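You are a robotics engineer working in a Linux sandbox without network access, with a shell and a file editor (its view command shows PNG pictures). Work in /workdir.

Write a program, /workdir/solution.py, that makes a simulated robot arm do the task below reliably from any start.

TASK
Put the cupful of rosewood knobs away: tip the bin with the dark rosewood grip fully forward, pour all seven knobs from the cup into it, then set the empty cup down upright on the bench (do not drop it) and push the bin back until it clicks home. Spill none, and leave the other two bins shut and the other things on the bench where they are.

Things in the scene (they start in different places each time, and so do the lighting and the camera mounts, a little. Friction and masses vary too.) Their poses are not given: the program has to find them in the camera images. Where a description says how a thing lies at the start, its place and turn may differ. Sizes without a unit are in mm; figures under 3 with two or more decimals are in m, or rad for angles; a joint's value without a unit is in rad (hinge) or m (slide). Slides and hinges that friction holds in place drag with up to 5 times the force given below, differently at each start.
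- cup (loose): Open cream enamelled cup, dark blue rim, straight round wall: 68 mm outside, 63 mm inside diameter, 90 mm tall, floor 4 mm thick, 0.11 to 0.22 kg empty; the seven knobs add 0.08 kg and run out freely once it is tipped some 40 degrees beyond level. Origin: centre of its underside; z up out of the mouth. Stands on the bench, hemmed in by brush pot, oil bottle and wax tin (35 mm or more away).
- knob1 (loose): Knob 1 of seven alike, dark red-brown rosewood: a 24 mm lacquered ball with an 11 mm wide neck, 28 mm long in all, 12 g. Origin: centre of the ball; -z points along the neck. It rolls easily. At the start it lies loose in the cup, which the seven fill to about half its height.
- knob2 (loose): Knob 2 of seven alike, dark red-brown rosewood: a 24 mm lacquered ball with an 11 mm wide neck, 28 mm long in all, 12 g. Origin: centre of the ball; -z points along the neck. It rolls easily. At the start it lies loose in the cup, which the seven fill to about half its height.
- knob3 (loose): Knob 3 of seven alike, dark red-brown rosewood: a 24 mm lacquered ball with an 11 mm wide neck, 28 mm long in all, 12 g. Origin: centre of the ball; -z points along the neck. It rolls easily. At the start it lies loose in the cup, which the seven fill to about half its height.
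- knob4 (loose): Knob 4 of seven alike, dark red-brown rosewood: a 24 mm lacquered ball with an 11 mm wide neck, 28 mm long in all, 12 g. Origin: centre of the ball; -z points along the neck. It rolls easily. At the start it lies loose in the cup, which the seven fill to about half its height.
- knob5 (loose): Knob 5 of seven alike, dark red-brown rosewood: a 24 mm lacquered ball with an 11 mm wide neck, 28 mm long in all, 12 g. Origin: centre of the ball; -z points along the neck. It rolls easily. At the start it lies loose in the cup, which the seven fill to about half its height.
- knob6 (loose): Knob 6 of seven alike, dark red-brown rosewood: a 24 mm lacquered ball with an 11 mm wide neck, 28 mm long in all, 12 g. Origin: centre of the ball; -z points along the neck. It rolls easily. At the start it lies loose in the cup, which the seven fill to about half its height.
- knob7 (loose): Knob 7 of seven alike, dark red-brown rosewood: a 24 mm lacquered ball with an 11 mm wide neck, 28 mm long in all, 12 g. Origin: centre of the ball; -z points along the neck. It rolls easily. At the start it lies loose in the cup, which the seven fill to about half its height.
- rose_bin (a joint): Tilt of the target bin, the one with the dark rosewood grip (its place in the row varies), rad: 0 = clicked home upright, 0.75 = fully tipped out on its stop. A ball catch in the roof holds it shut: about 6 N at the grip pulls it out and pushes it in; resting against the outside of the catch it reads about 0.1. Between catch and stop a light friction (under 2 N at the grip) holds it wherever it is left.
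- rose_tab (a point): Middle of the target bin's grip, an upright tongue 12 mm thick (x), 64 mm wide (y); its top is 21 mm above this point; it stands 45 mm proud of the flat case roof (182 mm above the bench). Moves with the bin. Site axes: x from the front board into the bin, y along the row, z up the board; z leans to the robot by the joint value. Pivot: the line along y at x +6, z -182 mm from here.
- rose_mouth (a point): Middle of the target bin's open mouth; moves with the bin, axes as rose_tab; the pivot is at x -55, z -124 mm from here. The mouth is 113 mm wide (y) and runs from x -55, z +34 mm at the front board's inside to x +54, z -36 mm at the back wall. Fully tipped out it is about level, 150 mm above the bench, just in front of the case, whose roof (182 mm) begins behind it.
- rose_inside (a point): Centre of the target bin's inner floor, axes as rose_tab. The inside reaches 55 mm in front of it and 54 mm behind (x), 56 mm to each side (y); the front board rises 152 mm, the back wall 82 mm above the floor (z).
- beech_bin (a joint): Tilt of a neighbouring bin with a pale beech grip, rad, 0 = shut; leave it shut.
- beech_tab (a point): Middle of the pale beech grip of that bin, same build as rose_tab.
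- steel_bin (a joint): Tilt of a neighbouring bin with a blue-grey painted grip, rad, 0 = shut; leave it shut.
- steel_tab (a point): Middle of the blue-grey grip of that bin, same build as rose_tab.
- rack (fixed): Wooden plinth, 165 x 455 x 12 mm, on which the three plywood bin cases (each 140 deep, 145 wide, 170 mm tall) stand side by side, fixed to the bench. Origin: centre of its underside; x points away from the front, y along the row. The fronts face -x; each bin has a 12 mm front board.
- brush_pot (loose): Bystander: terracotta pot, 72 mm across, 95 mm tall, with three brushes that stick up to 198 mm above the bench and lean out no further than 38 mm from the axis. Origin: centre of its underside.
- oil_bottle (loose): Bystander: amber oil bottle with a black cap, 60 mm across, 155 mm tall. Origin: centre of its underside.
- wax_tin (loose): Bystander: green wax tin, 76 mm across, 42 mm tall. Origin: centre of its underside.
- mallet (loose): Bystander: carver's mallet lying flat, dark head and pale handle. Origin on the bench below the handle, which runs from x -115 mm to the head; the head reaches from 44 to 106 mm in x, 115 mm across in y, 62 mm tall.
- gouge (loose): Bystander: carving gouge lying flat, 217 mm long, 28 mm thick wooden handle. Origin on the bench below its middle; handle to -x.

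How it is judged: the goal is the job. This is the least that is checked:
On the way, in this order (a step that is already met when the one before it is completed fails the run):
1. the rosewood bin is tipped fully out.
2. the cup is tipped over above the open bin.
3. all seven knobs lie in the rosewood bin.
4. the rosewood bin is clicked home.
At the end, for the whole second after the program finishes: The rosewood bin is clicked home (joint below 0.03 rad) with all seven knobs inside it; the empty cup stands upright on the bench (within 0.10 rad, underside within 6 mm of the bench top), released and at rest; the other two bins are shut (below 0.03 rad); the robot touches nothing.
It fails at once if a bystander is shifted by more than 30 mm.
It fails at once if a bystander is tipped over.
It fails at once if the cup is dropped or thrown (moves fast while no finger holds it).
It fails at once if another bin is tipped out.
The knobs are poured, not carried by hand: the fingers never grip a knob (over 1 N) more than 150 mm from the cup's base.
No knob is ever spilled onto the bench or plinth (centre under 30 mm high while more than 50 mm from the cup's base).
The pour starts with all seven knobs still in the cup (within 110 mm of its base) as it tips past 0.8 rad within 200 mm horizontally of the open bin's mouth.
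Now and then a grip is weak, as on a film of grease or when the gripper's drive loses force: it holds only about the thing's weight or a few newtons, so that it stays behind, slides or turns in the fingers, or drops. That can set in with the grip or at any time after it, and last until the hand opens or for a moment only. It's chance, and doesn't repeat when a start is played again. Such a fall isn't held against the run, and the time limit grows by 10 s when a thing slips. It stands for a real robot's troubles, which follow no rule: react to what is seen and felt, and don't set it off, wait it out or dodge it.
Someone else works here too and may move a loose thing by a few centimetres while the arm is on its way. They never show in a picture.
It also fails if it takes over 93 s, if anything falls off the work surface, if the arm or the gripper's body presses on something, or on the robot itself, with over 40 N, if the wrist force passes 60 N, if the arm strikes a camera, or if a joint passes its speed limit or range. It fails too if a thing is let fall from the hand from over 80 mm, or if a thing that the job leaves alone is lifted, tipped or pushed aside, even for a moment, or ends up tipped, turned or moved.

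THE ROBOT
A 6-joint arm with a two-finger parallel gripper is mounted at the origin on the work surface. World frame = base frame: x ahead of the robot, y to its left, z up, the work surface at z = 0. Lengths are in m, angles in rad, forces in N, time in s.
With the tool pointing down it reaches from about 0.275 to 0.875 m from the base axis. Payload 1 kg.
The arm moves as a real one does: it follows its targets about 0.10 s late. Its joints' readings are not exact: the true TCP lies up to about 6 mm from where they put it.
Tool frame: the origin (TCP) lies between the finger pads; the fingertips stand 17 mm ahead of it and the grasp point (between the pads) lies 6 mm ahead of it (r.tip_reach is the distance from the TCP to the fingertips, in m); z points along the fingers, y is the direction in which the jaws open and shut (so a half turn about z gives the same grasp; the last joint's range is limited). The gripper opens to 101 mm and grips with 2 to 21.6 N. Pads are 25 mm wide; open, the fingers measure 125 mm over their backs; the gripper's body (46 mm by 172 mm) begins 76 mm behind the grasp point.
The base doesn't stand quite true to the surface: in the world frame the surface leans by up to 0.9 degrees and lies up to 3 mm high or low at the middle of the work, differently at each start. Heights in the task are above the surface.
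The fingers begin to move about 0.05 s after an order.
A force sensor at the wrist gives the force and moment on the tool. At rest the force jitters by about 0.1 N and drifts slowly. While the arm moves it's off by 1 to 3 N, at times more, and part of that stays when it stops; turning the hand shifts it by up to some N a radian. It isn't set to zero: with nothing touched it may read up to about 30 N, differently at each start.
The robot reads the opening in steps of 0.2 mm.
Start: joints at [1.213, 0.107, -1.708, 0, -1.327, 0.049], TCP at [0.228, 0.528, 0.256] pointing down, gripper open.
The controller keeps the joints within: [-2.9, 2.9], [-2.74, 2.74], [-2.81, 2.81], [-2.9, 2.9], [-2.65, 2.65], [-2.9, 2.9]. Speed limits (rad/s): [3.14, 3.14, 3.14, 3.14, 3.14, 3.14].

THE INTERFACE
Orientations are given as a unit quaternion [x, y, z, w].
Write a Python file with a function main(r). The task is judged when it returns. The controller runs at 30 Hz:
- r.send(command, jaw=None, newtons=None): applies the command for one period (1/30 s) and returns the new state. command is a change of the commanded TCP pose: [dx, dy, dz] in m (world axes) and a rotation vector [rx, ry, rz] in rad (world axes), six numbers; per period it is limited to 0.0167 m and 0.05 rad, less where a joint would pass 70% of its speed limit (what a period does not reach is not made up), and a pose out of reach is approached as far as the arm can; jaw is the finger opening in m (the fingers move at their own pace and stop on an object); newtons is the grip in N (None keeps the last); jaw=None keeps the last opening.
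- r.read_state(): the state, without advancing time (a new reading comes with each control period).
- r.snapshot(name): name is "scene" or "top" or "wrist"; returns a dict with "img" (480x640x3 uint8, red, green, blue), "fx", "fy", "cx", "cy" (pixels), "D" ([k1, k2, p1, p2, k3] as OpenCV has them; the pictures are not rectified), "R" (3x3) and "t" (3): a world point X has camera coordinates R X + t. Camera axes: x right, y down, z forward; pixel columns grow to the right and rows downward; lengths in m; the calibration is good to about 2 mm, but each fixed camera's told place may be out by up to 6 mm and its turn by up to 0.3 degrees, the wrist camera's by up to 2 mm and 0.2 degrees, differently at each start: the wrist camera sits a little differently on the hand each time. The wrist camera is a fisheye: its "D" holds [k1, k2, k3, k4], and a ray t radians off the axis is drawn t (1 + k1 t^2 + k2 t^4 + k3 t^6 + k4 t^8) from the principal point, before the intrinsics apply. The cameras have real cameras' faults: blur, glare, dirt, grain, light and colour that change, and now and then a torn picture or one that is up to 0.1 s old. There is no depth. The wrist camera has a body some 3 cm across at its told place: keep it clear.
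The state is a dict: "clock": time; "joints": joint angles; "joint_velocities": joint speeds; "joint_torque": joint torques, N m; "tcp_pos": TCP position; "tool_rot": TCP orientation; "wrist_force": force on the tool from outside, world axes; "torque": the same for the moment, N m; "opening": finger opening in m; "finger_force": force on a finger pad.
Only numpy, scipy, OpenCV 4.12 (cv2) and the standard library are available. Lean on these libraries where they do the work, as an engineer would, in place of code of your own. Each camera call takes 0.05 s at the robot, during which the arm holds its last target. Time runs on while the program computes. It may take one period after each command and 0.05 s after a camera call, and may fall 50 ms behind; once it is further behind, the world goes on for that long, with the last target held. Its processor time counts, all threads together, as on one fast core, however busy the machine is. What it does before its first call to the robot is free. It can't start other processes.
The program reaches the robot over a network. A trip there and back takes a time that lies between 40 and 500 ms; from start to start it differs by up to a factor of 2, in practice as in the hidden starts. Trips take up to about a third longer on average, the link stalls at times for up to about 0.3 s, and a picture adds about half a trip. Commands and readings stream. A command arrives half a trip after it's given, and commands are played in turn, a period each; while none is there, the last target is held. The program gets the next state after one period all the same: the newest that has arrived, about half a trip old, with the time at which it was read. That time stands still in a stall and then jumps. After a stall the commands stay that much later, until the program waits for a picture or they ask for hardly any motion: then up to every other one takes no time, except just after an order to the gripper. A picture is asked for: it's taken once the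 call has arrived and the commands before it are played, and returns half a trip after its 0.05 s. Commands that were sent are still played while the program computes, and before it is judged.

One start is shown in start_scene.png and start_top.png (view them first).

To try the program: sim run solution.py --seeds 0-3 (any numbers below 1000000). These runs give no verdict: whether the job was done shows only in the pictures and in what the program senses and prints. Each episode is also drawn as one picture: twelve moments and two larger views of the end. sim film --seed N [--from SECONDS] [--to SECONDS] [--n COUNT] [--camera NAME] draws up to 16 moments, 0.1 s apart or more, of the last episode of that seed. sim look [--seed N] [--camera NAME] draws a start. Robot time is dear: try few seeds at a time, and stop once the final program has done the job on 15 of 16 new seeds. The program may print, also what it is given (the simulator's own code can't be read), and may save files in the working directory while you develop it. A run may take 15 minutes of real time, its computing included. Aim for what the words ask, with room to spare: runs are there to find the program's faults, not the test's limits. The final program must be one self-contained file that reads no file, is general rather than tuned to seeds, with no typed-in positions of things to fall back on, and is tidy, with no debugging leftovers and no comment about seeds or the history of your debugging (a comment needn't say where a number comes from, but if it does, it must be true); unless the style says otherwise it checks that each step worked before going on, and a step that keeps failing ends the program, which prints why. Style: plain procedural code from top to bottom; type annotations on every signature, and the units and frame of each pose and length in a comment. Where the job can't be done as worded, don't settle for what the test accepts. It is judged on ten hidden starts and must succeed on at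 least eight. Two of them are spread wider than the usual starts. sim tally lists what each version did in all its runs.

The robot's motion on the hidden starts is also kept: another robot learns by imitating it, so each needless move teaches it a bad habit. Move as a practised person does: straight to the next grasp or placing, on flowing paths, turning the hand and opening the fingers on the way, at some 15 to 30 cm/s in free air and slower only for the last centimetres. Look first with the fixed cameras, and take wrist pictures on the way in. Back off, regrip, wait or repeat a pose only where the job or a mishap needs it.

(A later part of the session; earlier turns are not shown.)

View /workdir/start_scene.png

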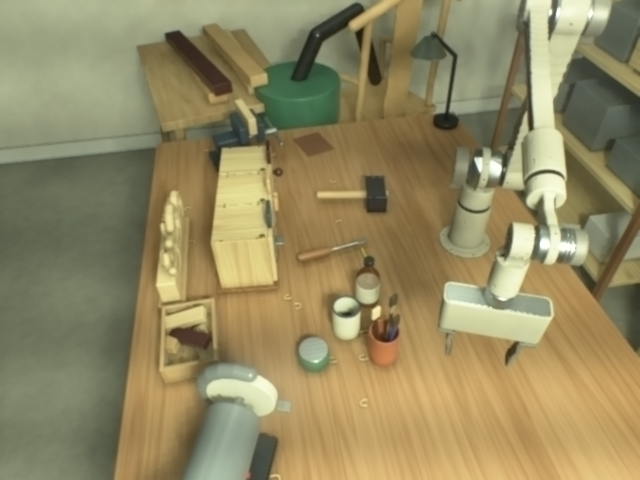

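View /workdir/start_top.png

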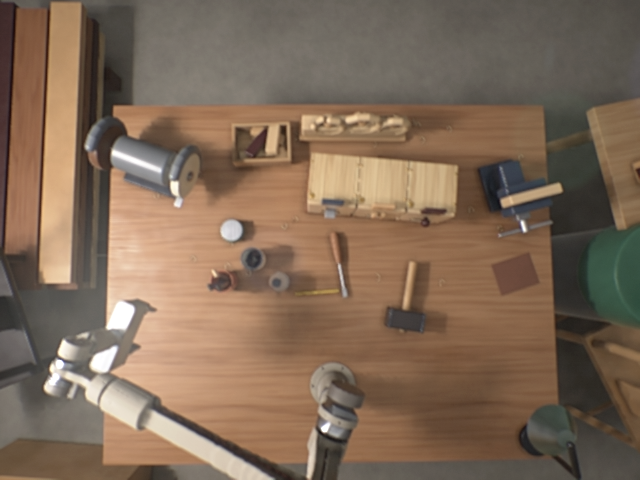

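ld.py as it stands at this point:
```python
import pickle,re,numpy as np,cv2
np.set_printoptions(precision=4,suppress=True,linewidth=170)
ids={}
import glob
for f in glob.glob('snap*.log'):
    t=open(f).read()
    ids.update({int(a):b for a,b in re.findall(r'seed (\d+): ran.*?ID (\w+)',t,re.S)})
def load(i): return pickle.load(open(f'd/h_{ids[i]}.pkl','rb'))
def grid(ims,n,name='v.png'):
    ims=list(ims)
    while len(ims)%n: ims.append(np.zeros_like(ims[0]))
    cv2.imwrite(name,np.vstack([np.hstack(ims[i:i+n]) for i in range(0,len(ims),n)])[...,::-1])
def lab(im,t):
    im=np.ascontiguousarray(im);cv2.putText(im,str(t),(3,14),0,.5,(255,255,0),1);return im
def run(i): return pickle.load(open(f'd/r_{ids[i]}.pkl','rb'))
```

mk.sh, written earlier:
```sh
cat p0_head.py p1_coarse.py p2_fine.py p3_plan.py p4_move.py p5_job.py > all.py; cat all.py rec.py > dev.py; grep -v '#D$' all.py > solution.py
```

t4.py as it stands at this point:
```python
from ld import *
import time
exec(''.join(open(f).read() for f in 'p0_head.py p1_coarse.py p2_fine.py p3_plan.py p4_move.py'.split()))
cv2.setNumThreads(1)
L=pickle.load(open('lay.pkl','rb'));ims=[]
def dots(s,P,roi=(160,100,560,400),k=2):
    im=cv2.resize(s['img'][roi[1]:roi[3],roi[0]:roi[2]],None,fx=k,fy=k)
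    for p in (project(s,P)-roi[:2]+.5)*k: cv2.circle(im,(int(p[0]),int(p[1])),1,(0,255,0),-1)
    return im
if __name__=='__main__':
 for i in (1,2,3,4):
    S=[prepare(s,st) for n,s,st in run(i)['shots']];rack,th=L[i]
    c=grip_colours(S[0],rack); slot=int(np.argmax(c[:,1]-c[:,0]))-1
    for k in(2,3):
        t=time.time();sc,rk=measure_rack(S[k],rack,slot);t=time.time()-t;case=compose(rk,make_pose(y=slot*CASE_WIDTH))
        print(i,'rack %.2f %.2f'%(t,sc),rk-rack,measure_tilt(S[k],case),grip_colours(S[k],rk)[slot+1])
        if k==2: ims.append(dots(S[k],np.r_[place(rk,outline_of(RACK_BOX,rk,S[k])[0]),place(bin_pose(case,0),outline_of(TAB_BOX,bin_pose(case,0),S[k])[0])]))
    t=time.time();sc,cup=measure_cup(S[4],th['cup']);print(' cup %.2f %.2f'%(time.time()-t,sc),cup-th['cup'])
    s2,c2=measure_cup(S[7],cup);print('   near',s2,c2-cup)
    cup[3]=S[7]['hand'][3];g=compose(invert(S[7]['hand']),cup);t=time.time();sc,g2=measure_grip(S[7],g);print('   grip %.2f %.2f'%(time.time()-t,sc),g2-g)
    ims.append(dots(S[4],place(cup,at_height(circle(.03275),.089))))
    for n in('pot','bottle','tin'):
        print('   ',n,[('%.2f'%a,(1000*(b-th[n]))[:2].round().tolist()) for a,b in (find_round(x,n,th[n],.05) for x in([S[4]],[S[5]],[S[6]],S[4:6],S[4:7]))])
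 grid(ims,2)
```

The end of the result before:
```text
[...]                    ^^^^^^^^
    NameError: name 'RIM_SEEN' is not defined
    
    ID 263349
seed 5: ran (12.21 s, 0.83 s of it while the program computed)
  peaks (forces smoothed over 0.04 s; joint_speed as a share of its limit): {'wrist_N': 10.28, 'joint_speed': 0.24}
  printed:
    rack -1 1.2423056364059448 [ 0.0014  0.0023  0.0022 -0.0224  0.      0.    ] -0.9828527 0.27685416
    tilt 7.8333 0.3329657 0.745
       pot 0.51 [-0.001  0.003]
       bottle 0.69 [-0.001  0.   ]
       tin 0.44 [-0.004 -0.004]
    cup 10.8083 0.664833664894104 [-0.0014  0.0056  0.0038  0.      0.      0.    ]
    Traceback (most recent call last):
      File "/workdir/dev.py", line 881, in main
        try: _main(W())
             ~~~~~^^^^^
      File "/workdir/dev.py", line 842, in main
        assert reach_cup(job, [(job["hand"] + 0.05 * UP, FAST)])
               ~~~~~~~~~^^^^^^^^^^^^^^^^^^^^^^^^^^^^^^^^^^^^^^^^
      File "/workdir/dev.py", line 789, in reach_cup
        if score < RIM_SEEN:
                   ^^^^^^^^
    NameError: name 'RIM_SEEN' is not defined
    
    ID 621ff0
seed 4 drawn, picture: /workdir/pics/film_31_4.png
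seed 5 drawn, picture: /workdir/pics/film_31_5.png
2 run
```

```bash
cd /workdir; sed -i 's/^TRIES = 3/TRIES = 3\nRIM_SEEN = 0.25  # least score of a true fit to the rim/' p5_job.py; sh mk.sh; sim run dev.py --seeds 4-5 | tee snap3.log; cp $(ls -t pics/film_*_4.png | head -1) v2.png
cat > tr.py <<'E'
from ld import *
import sys
np.set_printoptions(precision=3)
i=int(sys.argv[1]);a,b,k=float(sys.argv[2]),float(sys.argv[3]),int(sys.argv[4])
S=[x for x in run(i)['st'] if a<=x[2]['clock']<=b];f0=S[0][2]['wrist_force']
for c,j,s in S[::k]:print('%.2f'%s['clock'],s['tcp_pos'].round(4).tolist(),(s['wrist_force']-f0).round(1),'%.4f %.1f'%(s['opening'],s['finger_force']),'v %.0f'%(3e4*np.linalg.norm(c[:3])))
E
cat > ws.py <<'E'
from ld import *
import sys
grid([lab(cv2.resize(s['img'],(480,360),interpolation=cv2.INTER_AREA),'%s %.1f'%(i,st['clock'])) for i in sys.argv[1:] for n,s,st in run(int(i))['shots'] if n=='wrist'],4)
E
python3 tr.py 4 4.2 7.6 3; python3 ws.py 4 5
```

View /workdir/v.png

View /workdir/v2.png

```text
seed 4: ran (20.1 s, 1.04 s of it while the program computed)
  peaks (forces smoothed over 0.04 s; joint_speed as a share of its limit): {'wrist_N': 10.87, 'joint_speed': 0.5}
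  printed:
    rack 0 1.1176819801330566 [0.0051 0.0012 0.0052 0.0036 0.     0.    ] -0.7723012 0.26254958
    tilt 7.4 0.29203042 0.745
       pot 0.6 [0.008 0.004]
       bottle 0.49 [ 0.001 -0.001]
       tin 0.58 [0.009 0.004]
    cup 9.75 0.6511130332946777 [0.0111 0.0015 0.0036 0.     0.     0.    ]
    grasp 0.016232105240225794 [ 0.482  0.267  0.065  1.04   0.    -1.   ]
    cup 0.7731447219848633 [-0.0007 -0.0006  0.0001  0.      0.      0.    ]
    grip 12.7667 0.59 0.0015 [-0.001 -0.001 -0.001  0.     0.    -0.   ] 0.06699000000000001 21.55082102135566
    pour 0.015599999999999996 [1.45  0.183 0.195]
    grip 15.4917 0.53 0.0013 [-0.002 -0.001  0.001  0.     0.     0.013] 0.06699000000000001 21.556422980720527
    grip 18.7 0.22 0.0353 [ 0.024 -0.005  0.027  0.     0.     0.28 ] 0.066528 21.513324533589184
    Traceback (most recent call last):
      File "/workdir/dev.py", line 882, in main
        try: _main(W())
             ~~~~~^^^^^
      File "/workdir/dev.py", line 856, in main
        assert not cup_slipped(job, look(job, "wrist"))
               ^^^^^^^^^^^^^^^^^^^^^^^^^^^^^^^^^^^^^^^^
    AssertionError
    
    ID 263349
seed 5: ran (21.42 s, 1.01 s of it while the program computed)
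  peaks (forces smoothed over 0.04 s; joint_speed as a share of its limit): {'wrist_N': 10.24, 'joint_speed': 0.45}
  printed:
    rack -1 1.2428994178771973 [ 0.0014  0.0023  0.0021 -0.0222  0.      0.    ] -0.9795582 0.25820228
    tilt 7.85 0.3431824 0.745
       pot 0.51 [-0.001  0.003]
       bottle 0.68 [-0.001  0.   ]
       tin 0.43 [-0.003 -0.004]
    cup 10.8083 0.6645358204841614 [-0.0015  0.0057  0.0034  0.      0.      0.    ]
    grasp 0.029797595262527468 [ 0.489  0.335  0.066  2.72   0.    -0.8  ]
    cup 0.6446239948272705 [ 0.0007 -0.0005  0.002   0.      0.      0.    ]
    grip 13.8 0.5 0.0011 [-0.004 -0.001  0.004  0.     0.     0.068] 0.068376 21.515878786759117
    pour 0.012999999999999998 [1.65 0.19 0.22]
    grip 16.825 0.46 0.0009 [-0.003  0.     0.003  0.     0.     0.056] 0.068376 21.52051927355501
    grip 20.0333 0.25 0.0055 [ 0.002 -0.001 -0.004  0.     0.    -0.103] 0.068068 21.590763819483456
    Traceback (most recent call last):
      File "/workdir/dev.py", line 882, in main
        try: _main(W())
             ~~~~~^^^^^
      File "/workdir/dev.py", line 856, in main
        assert not cup_slipped(job, look(job, "wrist"))
               ^^^^^^^^^^^^^^^^^^^^^^^^^^^^^^^^^^^^^^^^
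    AssertionError
    
    ID 621ff0
seed 4 drawn, picture: /workdir/pics/film_33_4.png
seed 5 drawn, picture: /workdir/pics/film_33_5.png
2 run
4.22 [0.4654, -0.0745, 0.3104] [0. 0. 0.] 0.0701 0.0 v 0
4.63 [0.4676, -0.0764, 0.3055] [0.1 0.  0.7] 0.0701 0.0 v 8
4.73 [0.4676, -0.0766, 0.3051] [-0.  -0.1  0.6] 0.0701 0.0 v 67
4.82 [0.4687, -0.0768, 0.3048] [-0.1 -0.2  1.5] 0.0701 0.0 v 154
4.93 [0.4722, -0.0772, 0.2974] [-0.8  0.   1.5] 0.0701 0.0 v 182
5.03 [0.4767, -0.0776, 0.2835] [0.  0.2 1.1] 0.0701 0.0 v 142
5.12 [0.48, -0.078, 0.2642] [ 0.3  0.2 -0.4] 0.0701 0.0 v 111
5.23 [0.4817, -0.0782, 0.2486] [ 0.3 -0.4 -0.4] 0.0701 0.0 v 89
5.33 [0.4824, -0.0783, 0.2391] [ 0.2 -0.4  0.6] 0.0701 0.0 v 56
5.42 [0.4813, -0.078, 0.2316] [-0.1 -0.1  0.2] 0.0701 0.0 v 46
5.53 [0.4781, -0.0774, 0.2263] [ 0.3 -0.2 -0.2] 0.0701 0.0 v 50
5.62 [0.4742, -0.0766, 0.2258] [ 0.  -0.   0.4] 0.0701 0.0 v 51
5.72 [0.4712, -0.0759, 0.2265] [ 2.6 -0.9 -1.4] 0.0701 1.3 v 68
5.83 [0.47, -0.0757, 0.2261] [ 9.  -2.4 -5.4] 0.0701 4.6 v 106
5.93 [0.4624, -0.0744, 0.2259] [ 7.4 -2.1 -4.1] 0.0701 3.2 v 140
6.03 [0.4487, -0.0721, 0.2251] [ 4.8 -1.6 -2.1] 0.0701 1.8 v 153
6.13 [0.4356, -0.0698, 0.223] [ 4.  -1.1 -1.5] 0.0701 1.9 v 154
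6.23 [0.4214, -0.0674, 0.2195] [ 4.1 -1.3 -0.4] 0.0701 1.8 v 154
6.33 [0.4072, -0.065, 0.2148] [ 2.8 -1.2  0.3] 0.0701 1.7 v 153
6.43 [0.3937, -0.0627, 0.209] [ 2.6 -1.3  0.6] 0.0701 1.6 v 142
6.53 [0.3807, -0.0605, 0.202] [ 2.9 -1.   1.9] 0.0701 1.5 v 103
6.63 [0.3689, -0.0585, 0.1945] [ 1.6 -1.2  2.6] 0.0701 1.4 v 54
6.73 [0.3601, -0.0571, 0.1879] [ 0.4 -0.   3.4] 0.0701 1.3 v 28
6.83 [0.3548, -0.0561, 0.1831] [-0.  -0.5  3.8] 0.0701 1.1 v 23
6.93 [0.3526, -0.0555, 0.1801] [ 0.3 -0.3  4.1] 0.0701 1.1 v 15
7.03 [0.3509, -0.0552, 0.178] [-0.2 -0.6  3.9] 0.0701 1.1 v 5
7.12 [0.3505, -0.0551, 0.1774] [ 0.  -0.8  5.2] 0.0701 1.7 v 1
7.23 [0.3505, -0.0551, 0.1773] [ 0.1 -0.7  5.8] 0.0701 1.7 v 0
7.53 [0.3505, -0.0551, 0.1773] [ 0.  -0.7  6.1] 0.0701 1.8 v 8
```

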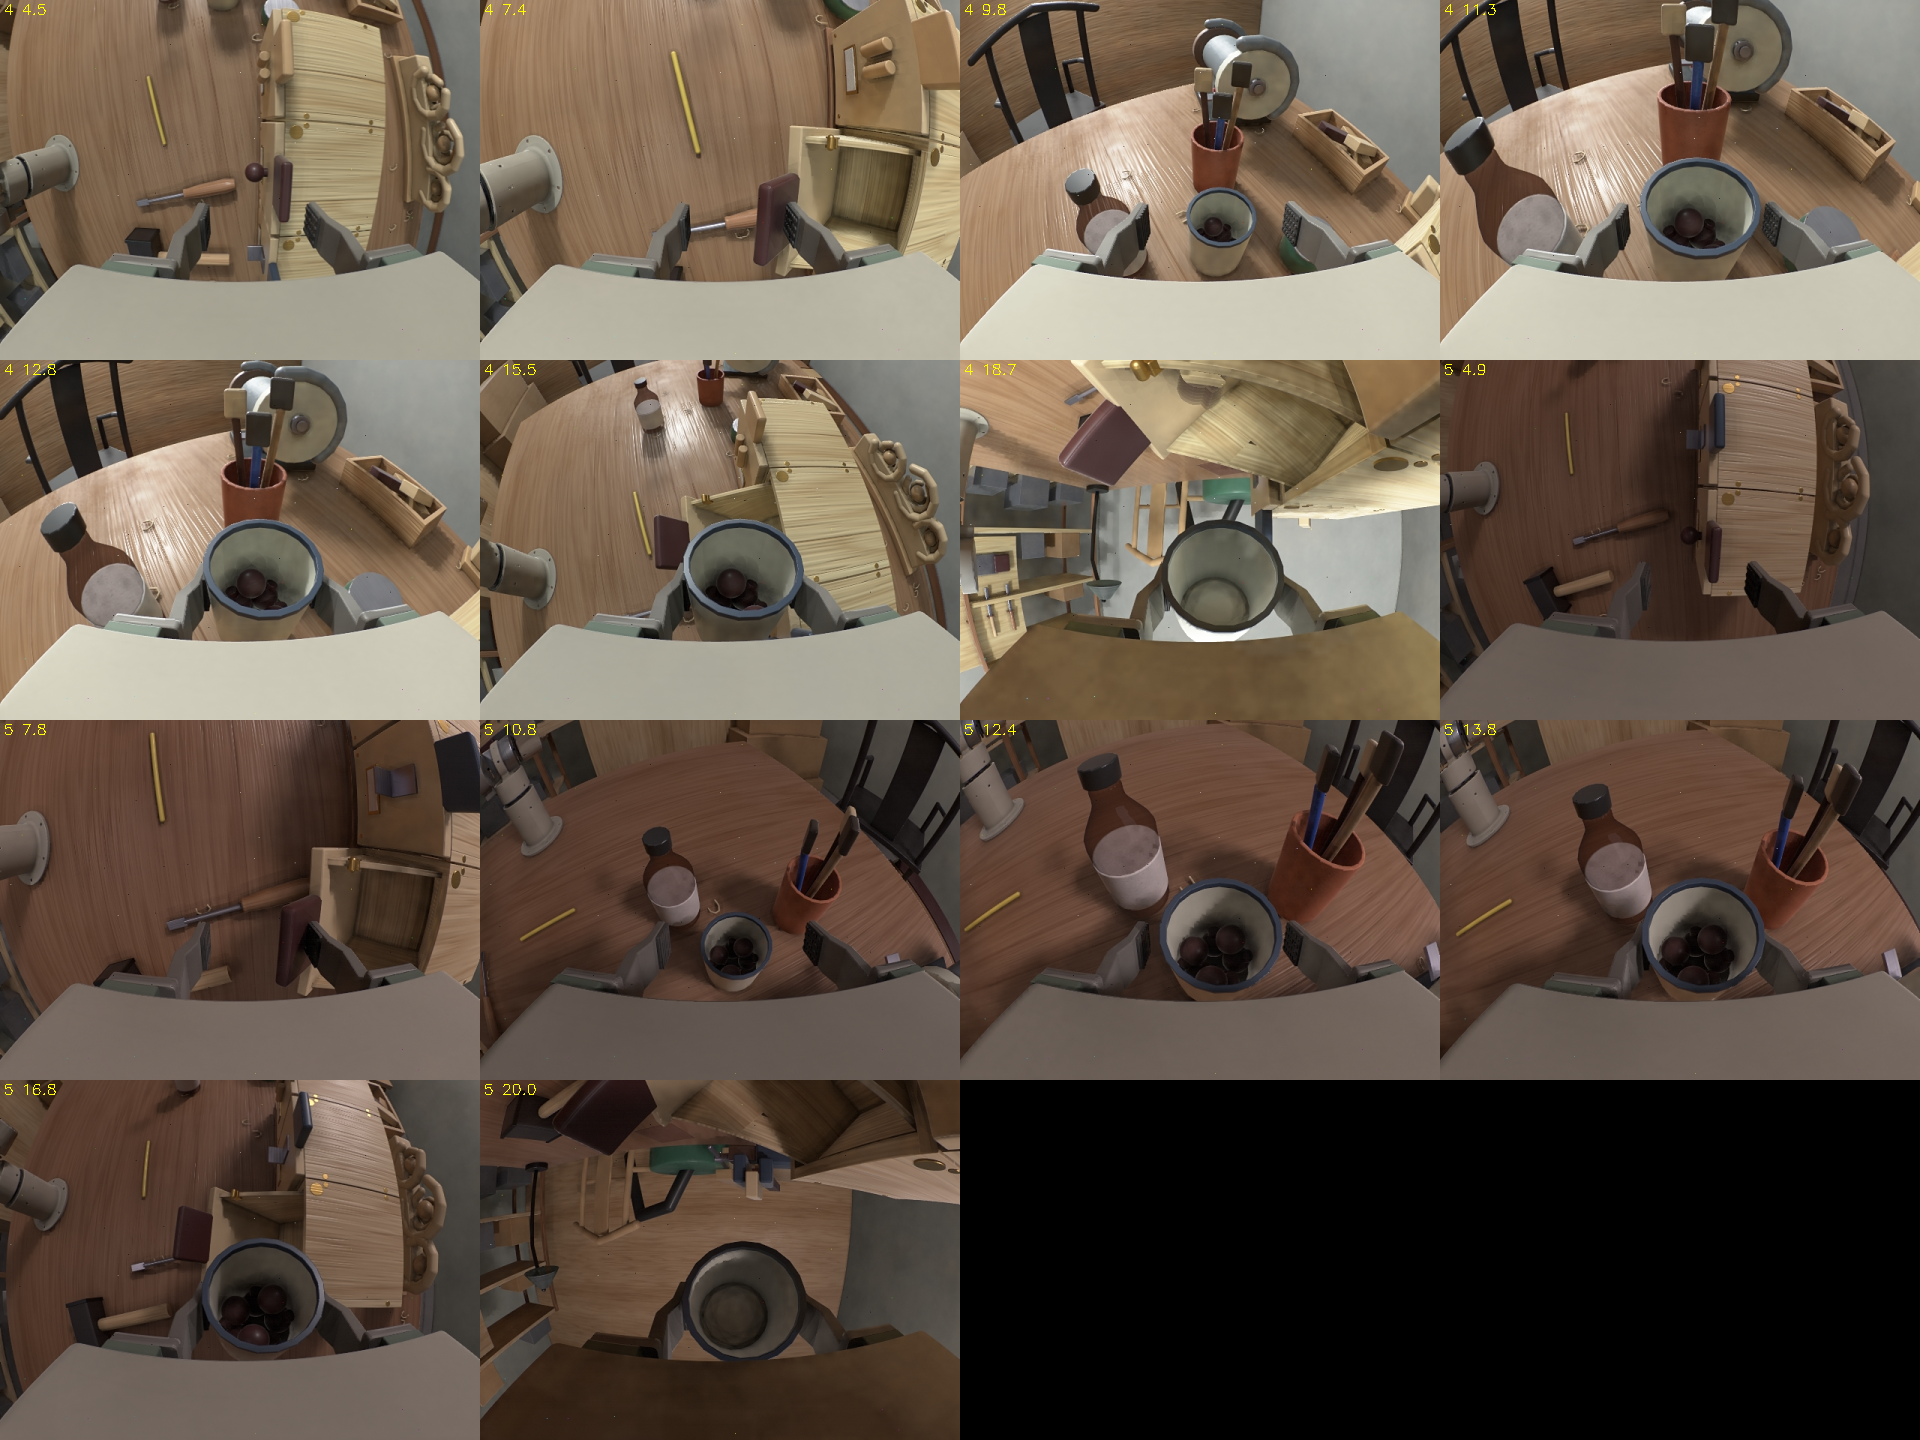

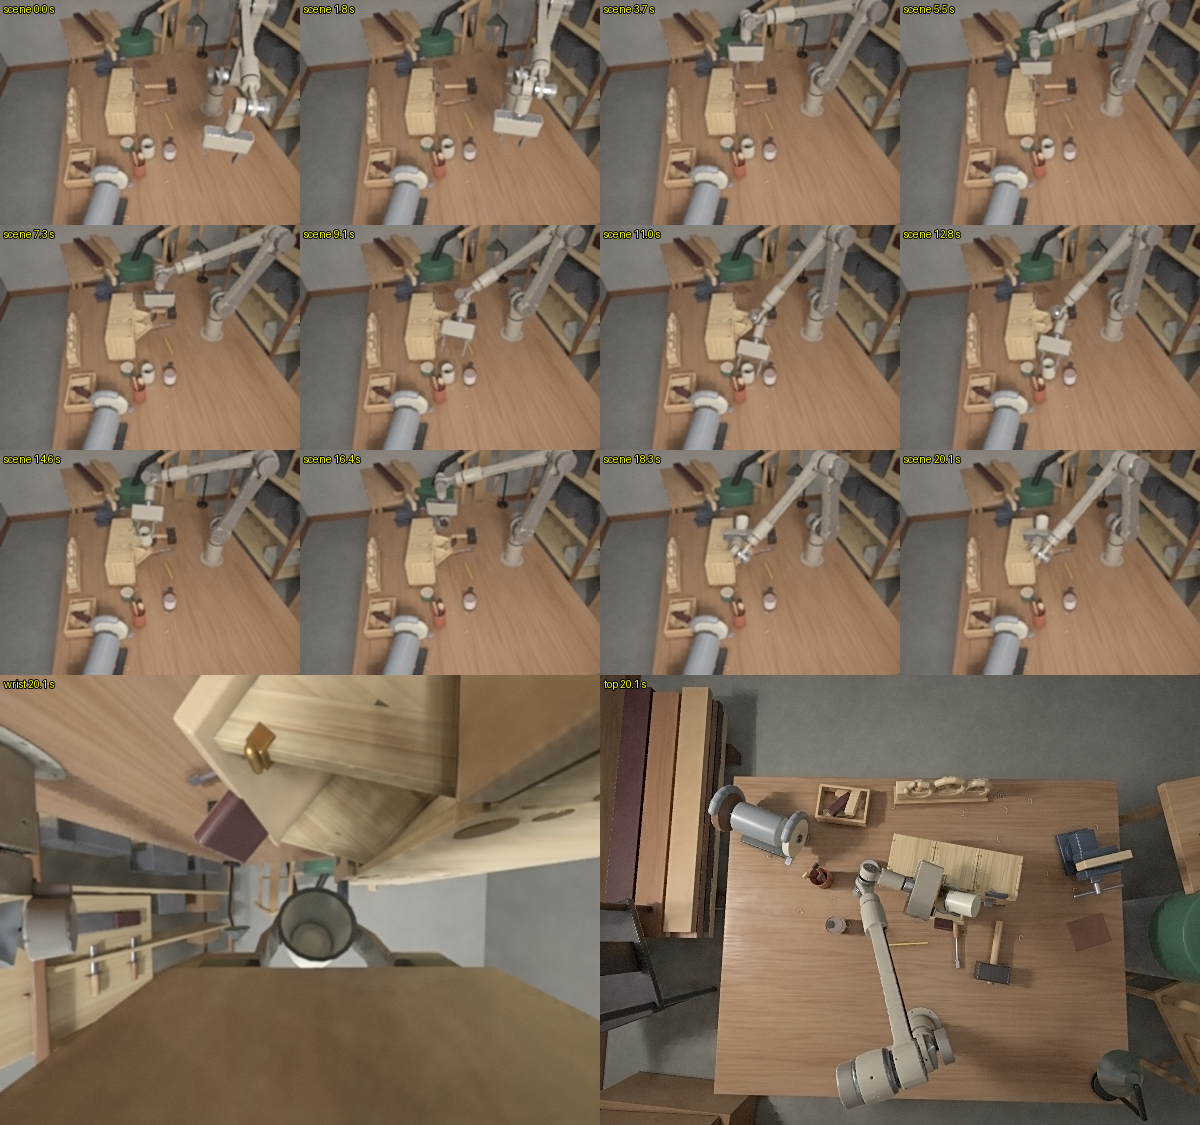

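```bash
cd /workdir; cat > t6.py <<'E'
exec(open('t4.py').read().split("if __name__")[0])
lc=log_channel
for w in (1.1,1.35,1.6,2.0):
  log_channel=lambda s,_,b:lc(s,(-w/(.5+w/2),0,1/(.5+w/2)),b)
  for i in (1,2,3,4,5):
    S=[prepare(s,st) for n,s,st in run(i)['shots'] if n=='wrist']
    a,c1=measure_cup(S[2],L[i][1]['cup']);b,c=measure_cup(S[3],c1);d=(c-c1)[:3];c[3]=S[3]['hand'][3]
    g=compose(invert(S[3]['hand']),c)*[1,i<4,1,0,0,1];rim=np.array([0,0,.09])
    print(w,i,'%.2f %.2f'%(a,b),d,'false %.2f'%measure_cup(S[2],c+make_pose(.12*np.cos(c[3]),.12*np.sin(c[3])))[0],['%.2f %.1f %.2f'%(s,1e3*np.linalg.norm(place(x,rim)-place(g,rim)),x[5]-g[5]) for s,x in (measure_grip(s,g) for s in S[3:])])
E
python3 t6.py
```

```text
1.1 1 0.49 0.50 [-0.0003  0.0001  0.0003] false 0.12 ['0.46 0.9 0.04']
1.1 2 0.51 0.68 [ 0.0006 -0.0002  0.0013] false 0.07 ['0.62 1.0 0.03']
1.1 3 0.62 0.62 [ 0.0001 -0.0002  0.0012] false 0.05 ['0.58 1.7 0.07']
1.1 4 0.63 0.76 [-0.0008 -0.0009  0.0007] false 0.11 ['0.69 0.6 0.01', '0.56 1.1 0.02', '0.51 1.2 0.02', '0.21 35.1 0.28']
1.1 5 0.64 0.63 [ 0.0007 -0.0006  0.0019] false 0.15 ['0.61 1.6 0.08', '0.49 1.2 0.07', '0.45 1.5 0.04', '0.24 5.5 -0.11']
1.35 1 0.51 0.51 [-0.0004  0.     -0.0001] false 0.11 ['0.47 1.3 0.06']
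1.35 2 0.55 0.72 [ 0.0008 -0.0004  0.0013] false 0.06 ['0.66 0.8 0.02']
1.35 3 0.64 0.62 [ 0.0001 -0.0001  0.0011] false 0.05 ['0.59 2.0 0.08']
1.35 4 0.60 0.75 [-0.0006  0.0004 -0.0007] false 0.11 ['0.69 1.1 0.01', '0.57 1.2 0.00', '0.48 1.5 -0.00', '0.25 5.4 0.19']
1.35 5 0.65 0.65 [-0.0007 -0.0003  0.0002] false 0.14 ['0.61 2.6 0.08', '0.50 0.9 0.04', '0.46 0.3 0.04', '0.35 7.3 -0.16']
1.6 1 0.53 0.52 [-0.0004  0.0002 -0.0008] false 0.11 ['0.48 1.9 0.04']
1.6 2 0.58 0.76 [ 0.0009 -0.0004  0.0011] false 0.07 ['0.69 0.3 0.01']
1.6 3 0.65 0.61 [ 0.0006 -0.0003  0.0016] false 0.06 ['0.60 2.1 0.09']
1.6 4 0.59 0.73 [-0.0003 -0.0002 -0.0001] false 0.11 ['0.68 0.7 0.01', '0.55 1.0 0.01', '0.46 2.0 -0.02', '0.33 7.5 -0.15']
1.6 5 0.66 0.64 [ 0.0007 -0.0006  0.0019] false 0.14 ['0.62 2.2 0.10', '0.50 1.2 0.07', '0.47 1.1 0.06', '0.41 5.9 -0.14']
2.0 1 0.54 0.53 [-0.0004  0.0005 -0.0009] false 0.11 ['0.49 1.2 0.02']
2.0 2 0.61 0.80 [ 0.0005 -0.0003  0.0004] false 0.08 ['0.73 0.2 -0.00']
2.0 3 0.66 0.61 [ 0.0004 -0.0002  0.0012] false 0.07 ['0.60 2.6 0.10']
2.0 4 0.61 0.74 [-0.0004 -0.0002  0.0003] false 0.12 ['0.69 1.4 -0.00', '0.55 1.5 0.00', '0.50 8.3 0.13', '0.42 6.6 -0.13']
2.0 5 0.66 0.63 [ 0.0007 -0.0006  0.0015] false 0.14 ['0.62 2.1 0.08', '0.52 11.4 0.39', '0.47 1.1 0.06', '0.45 6.2 -0.15']
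```

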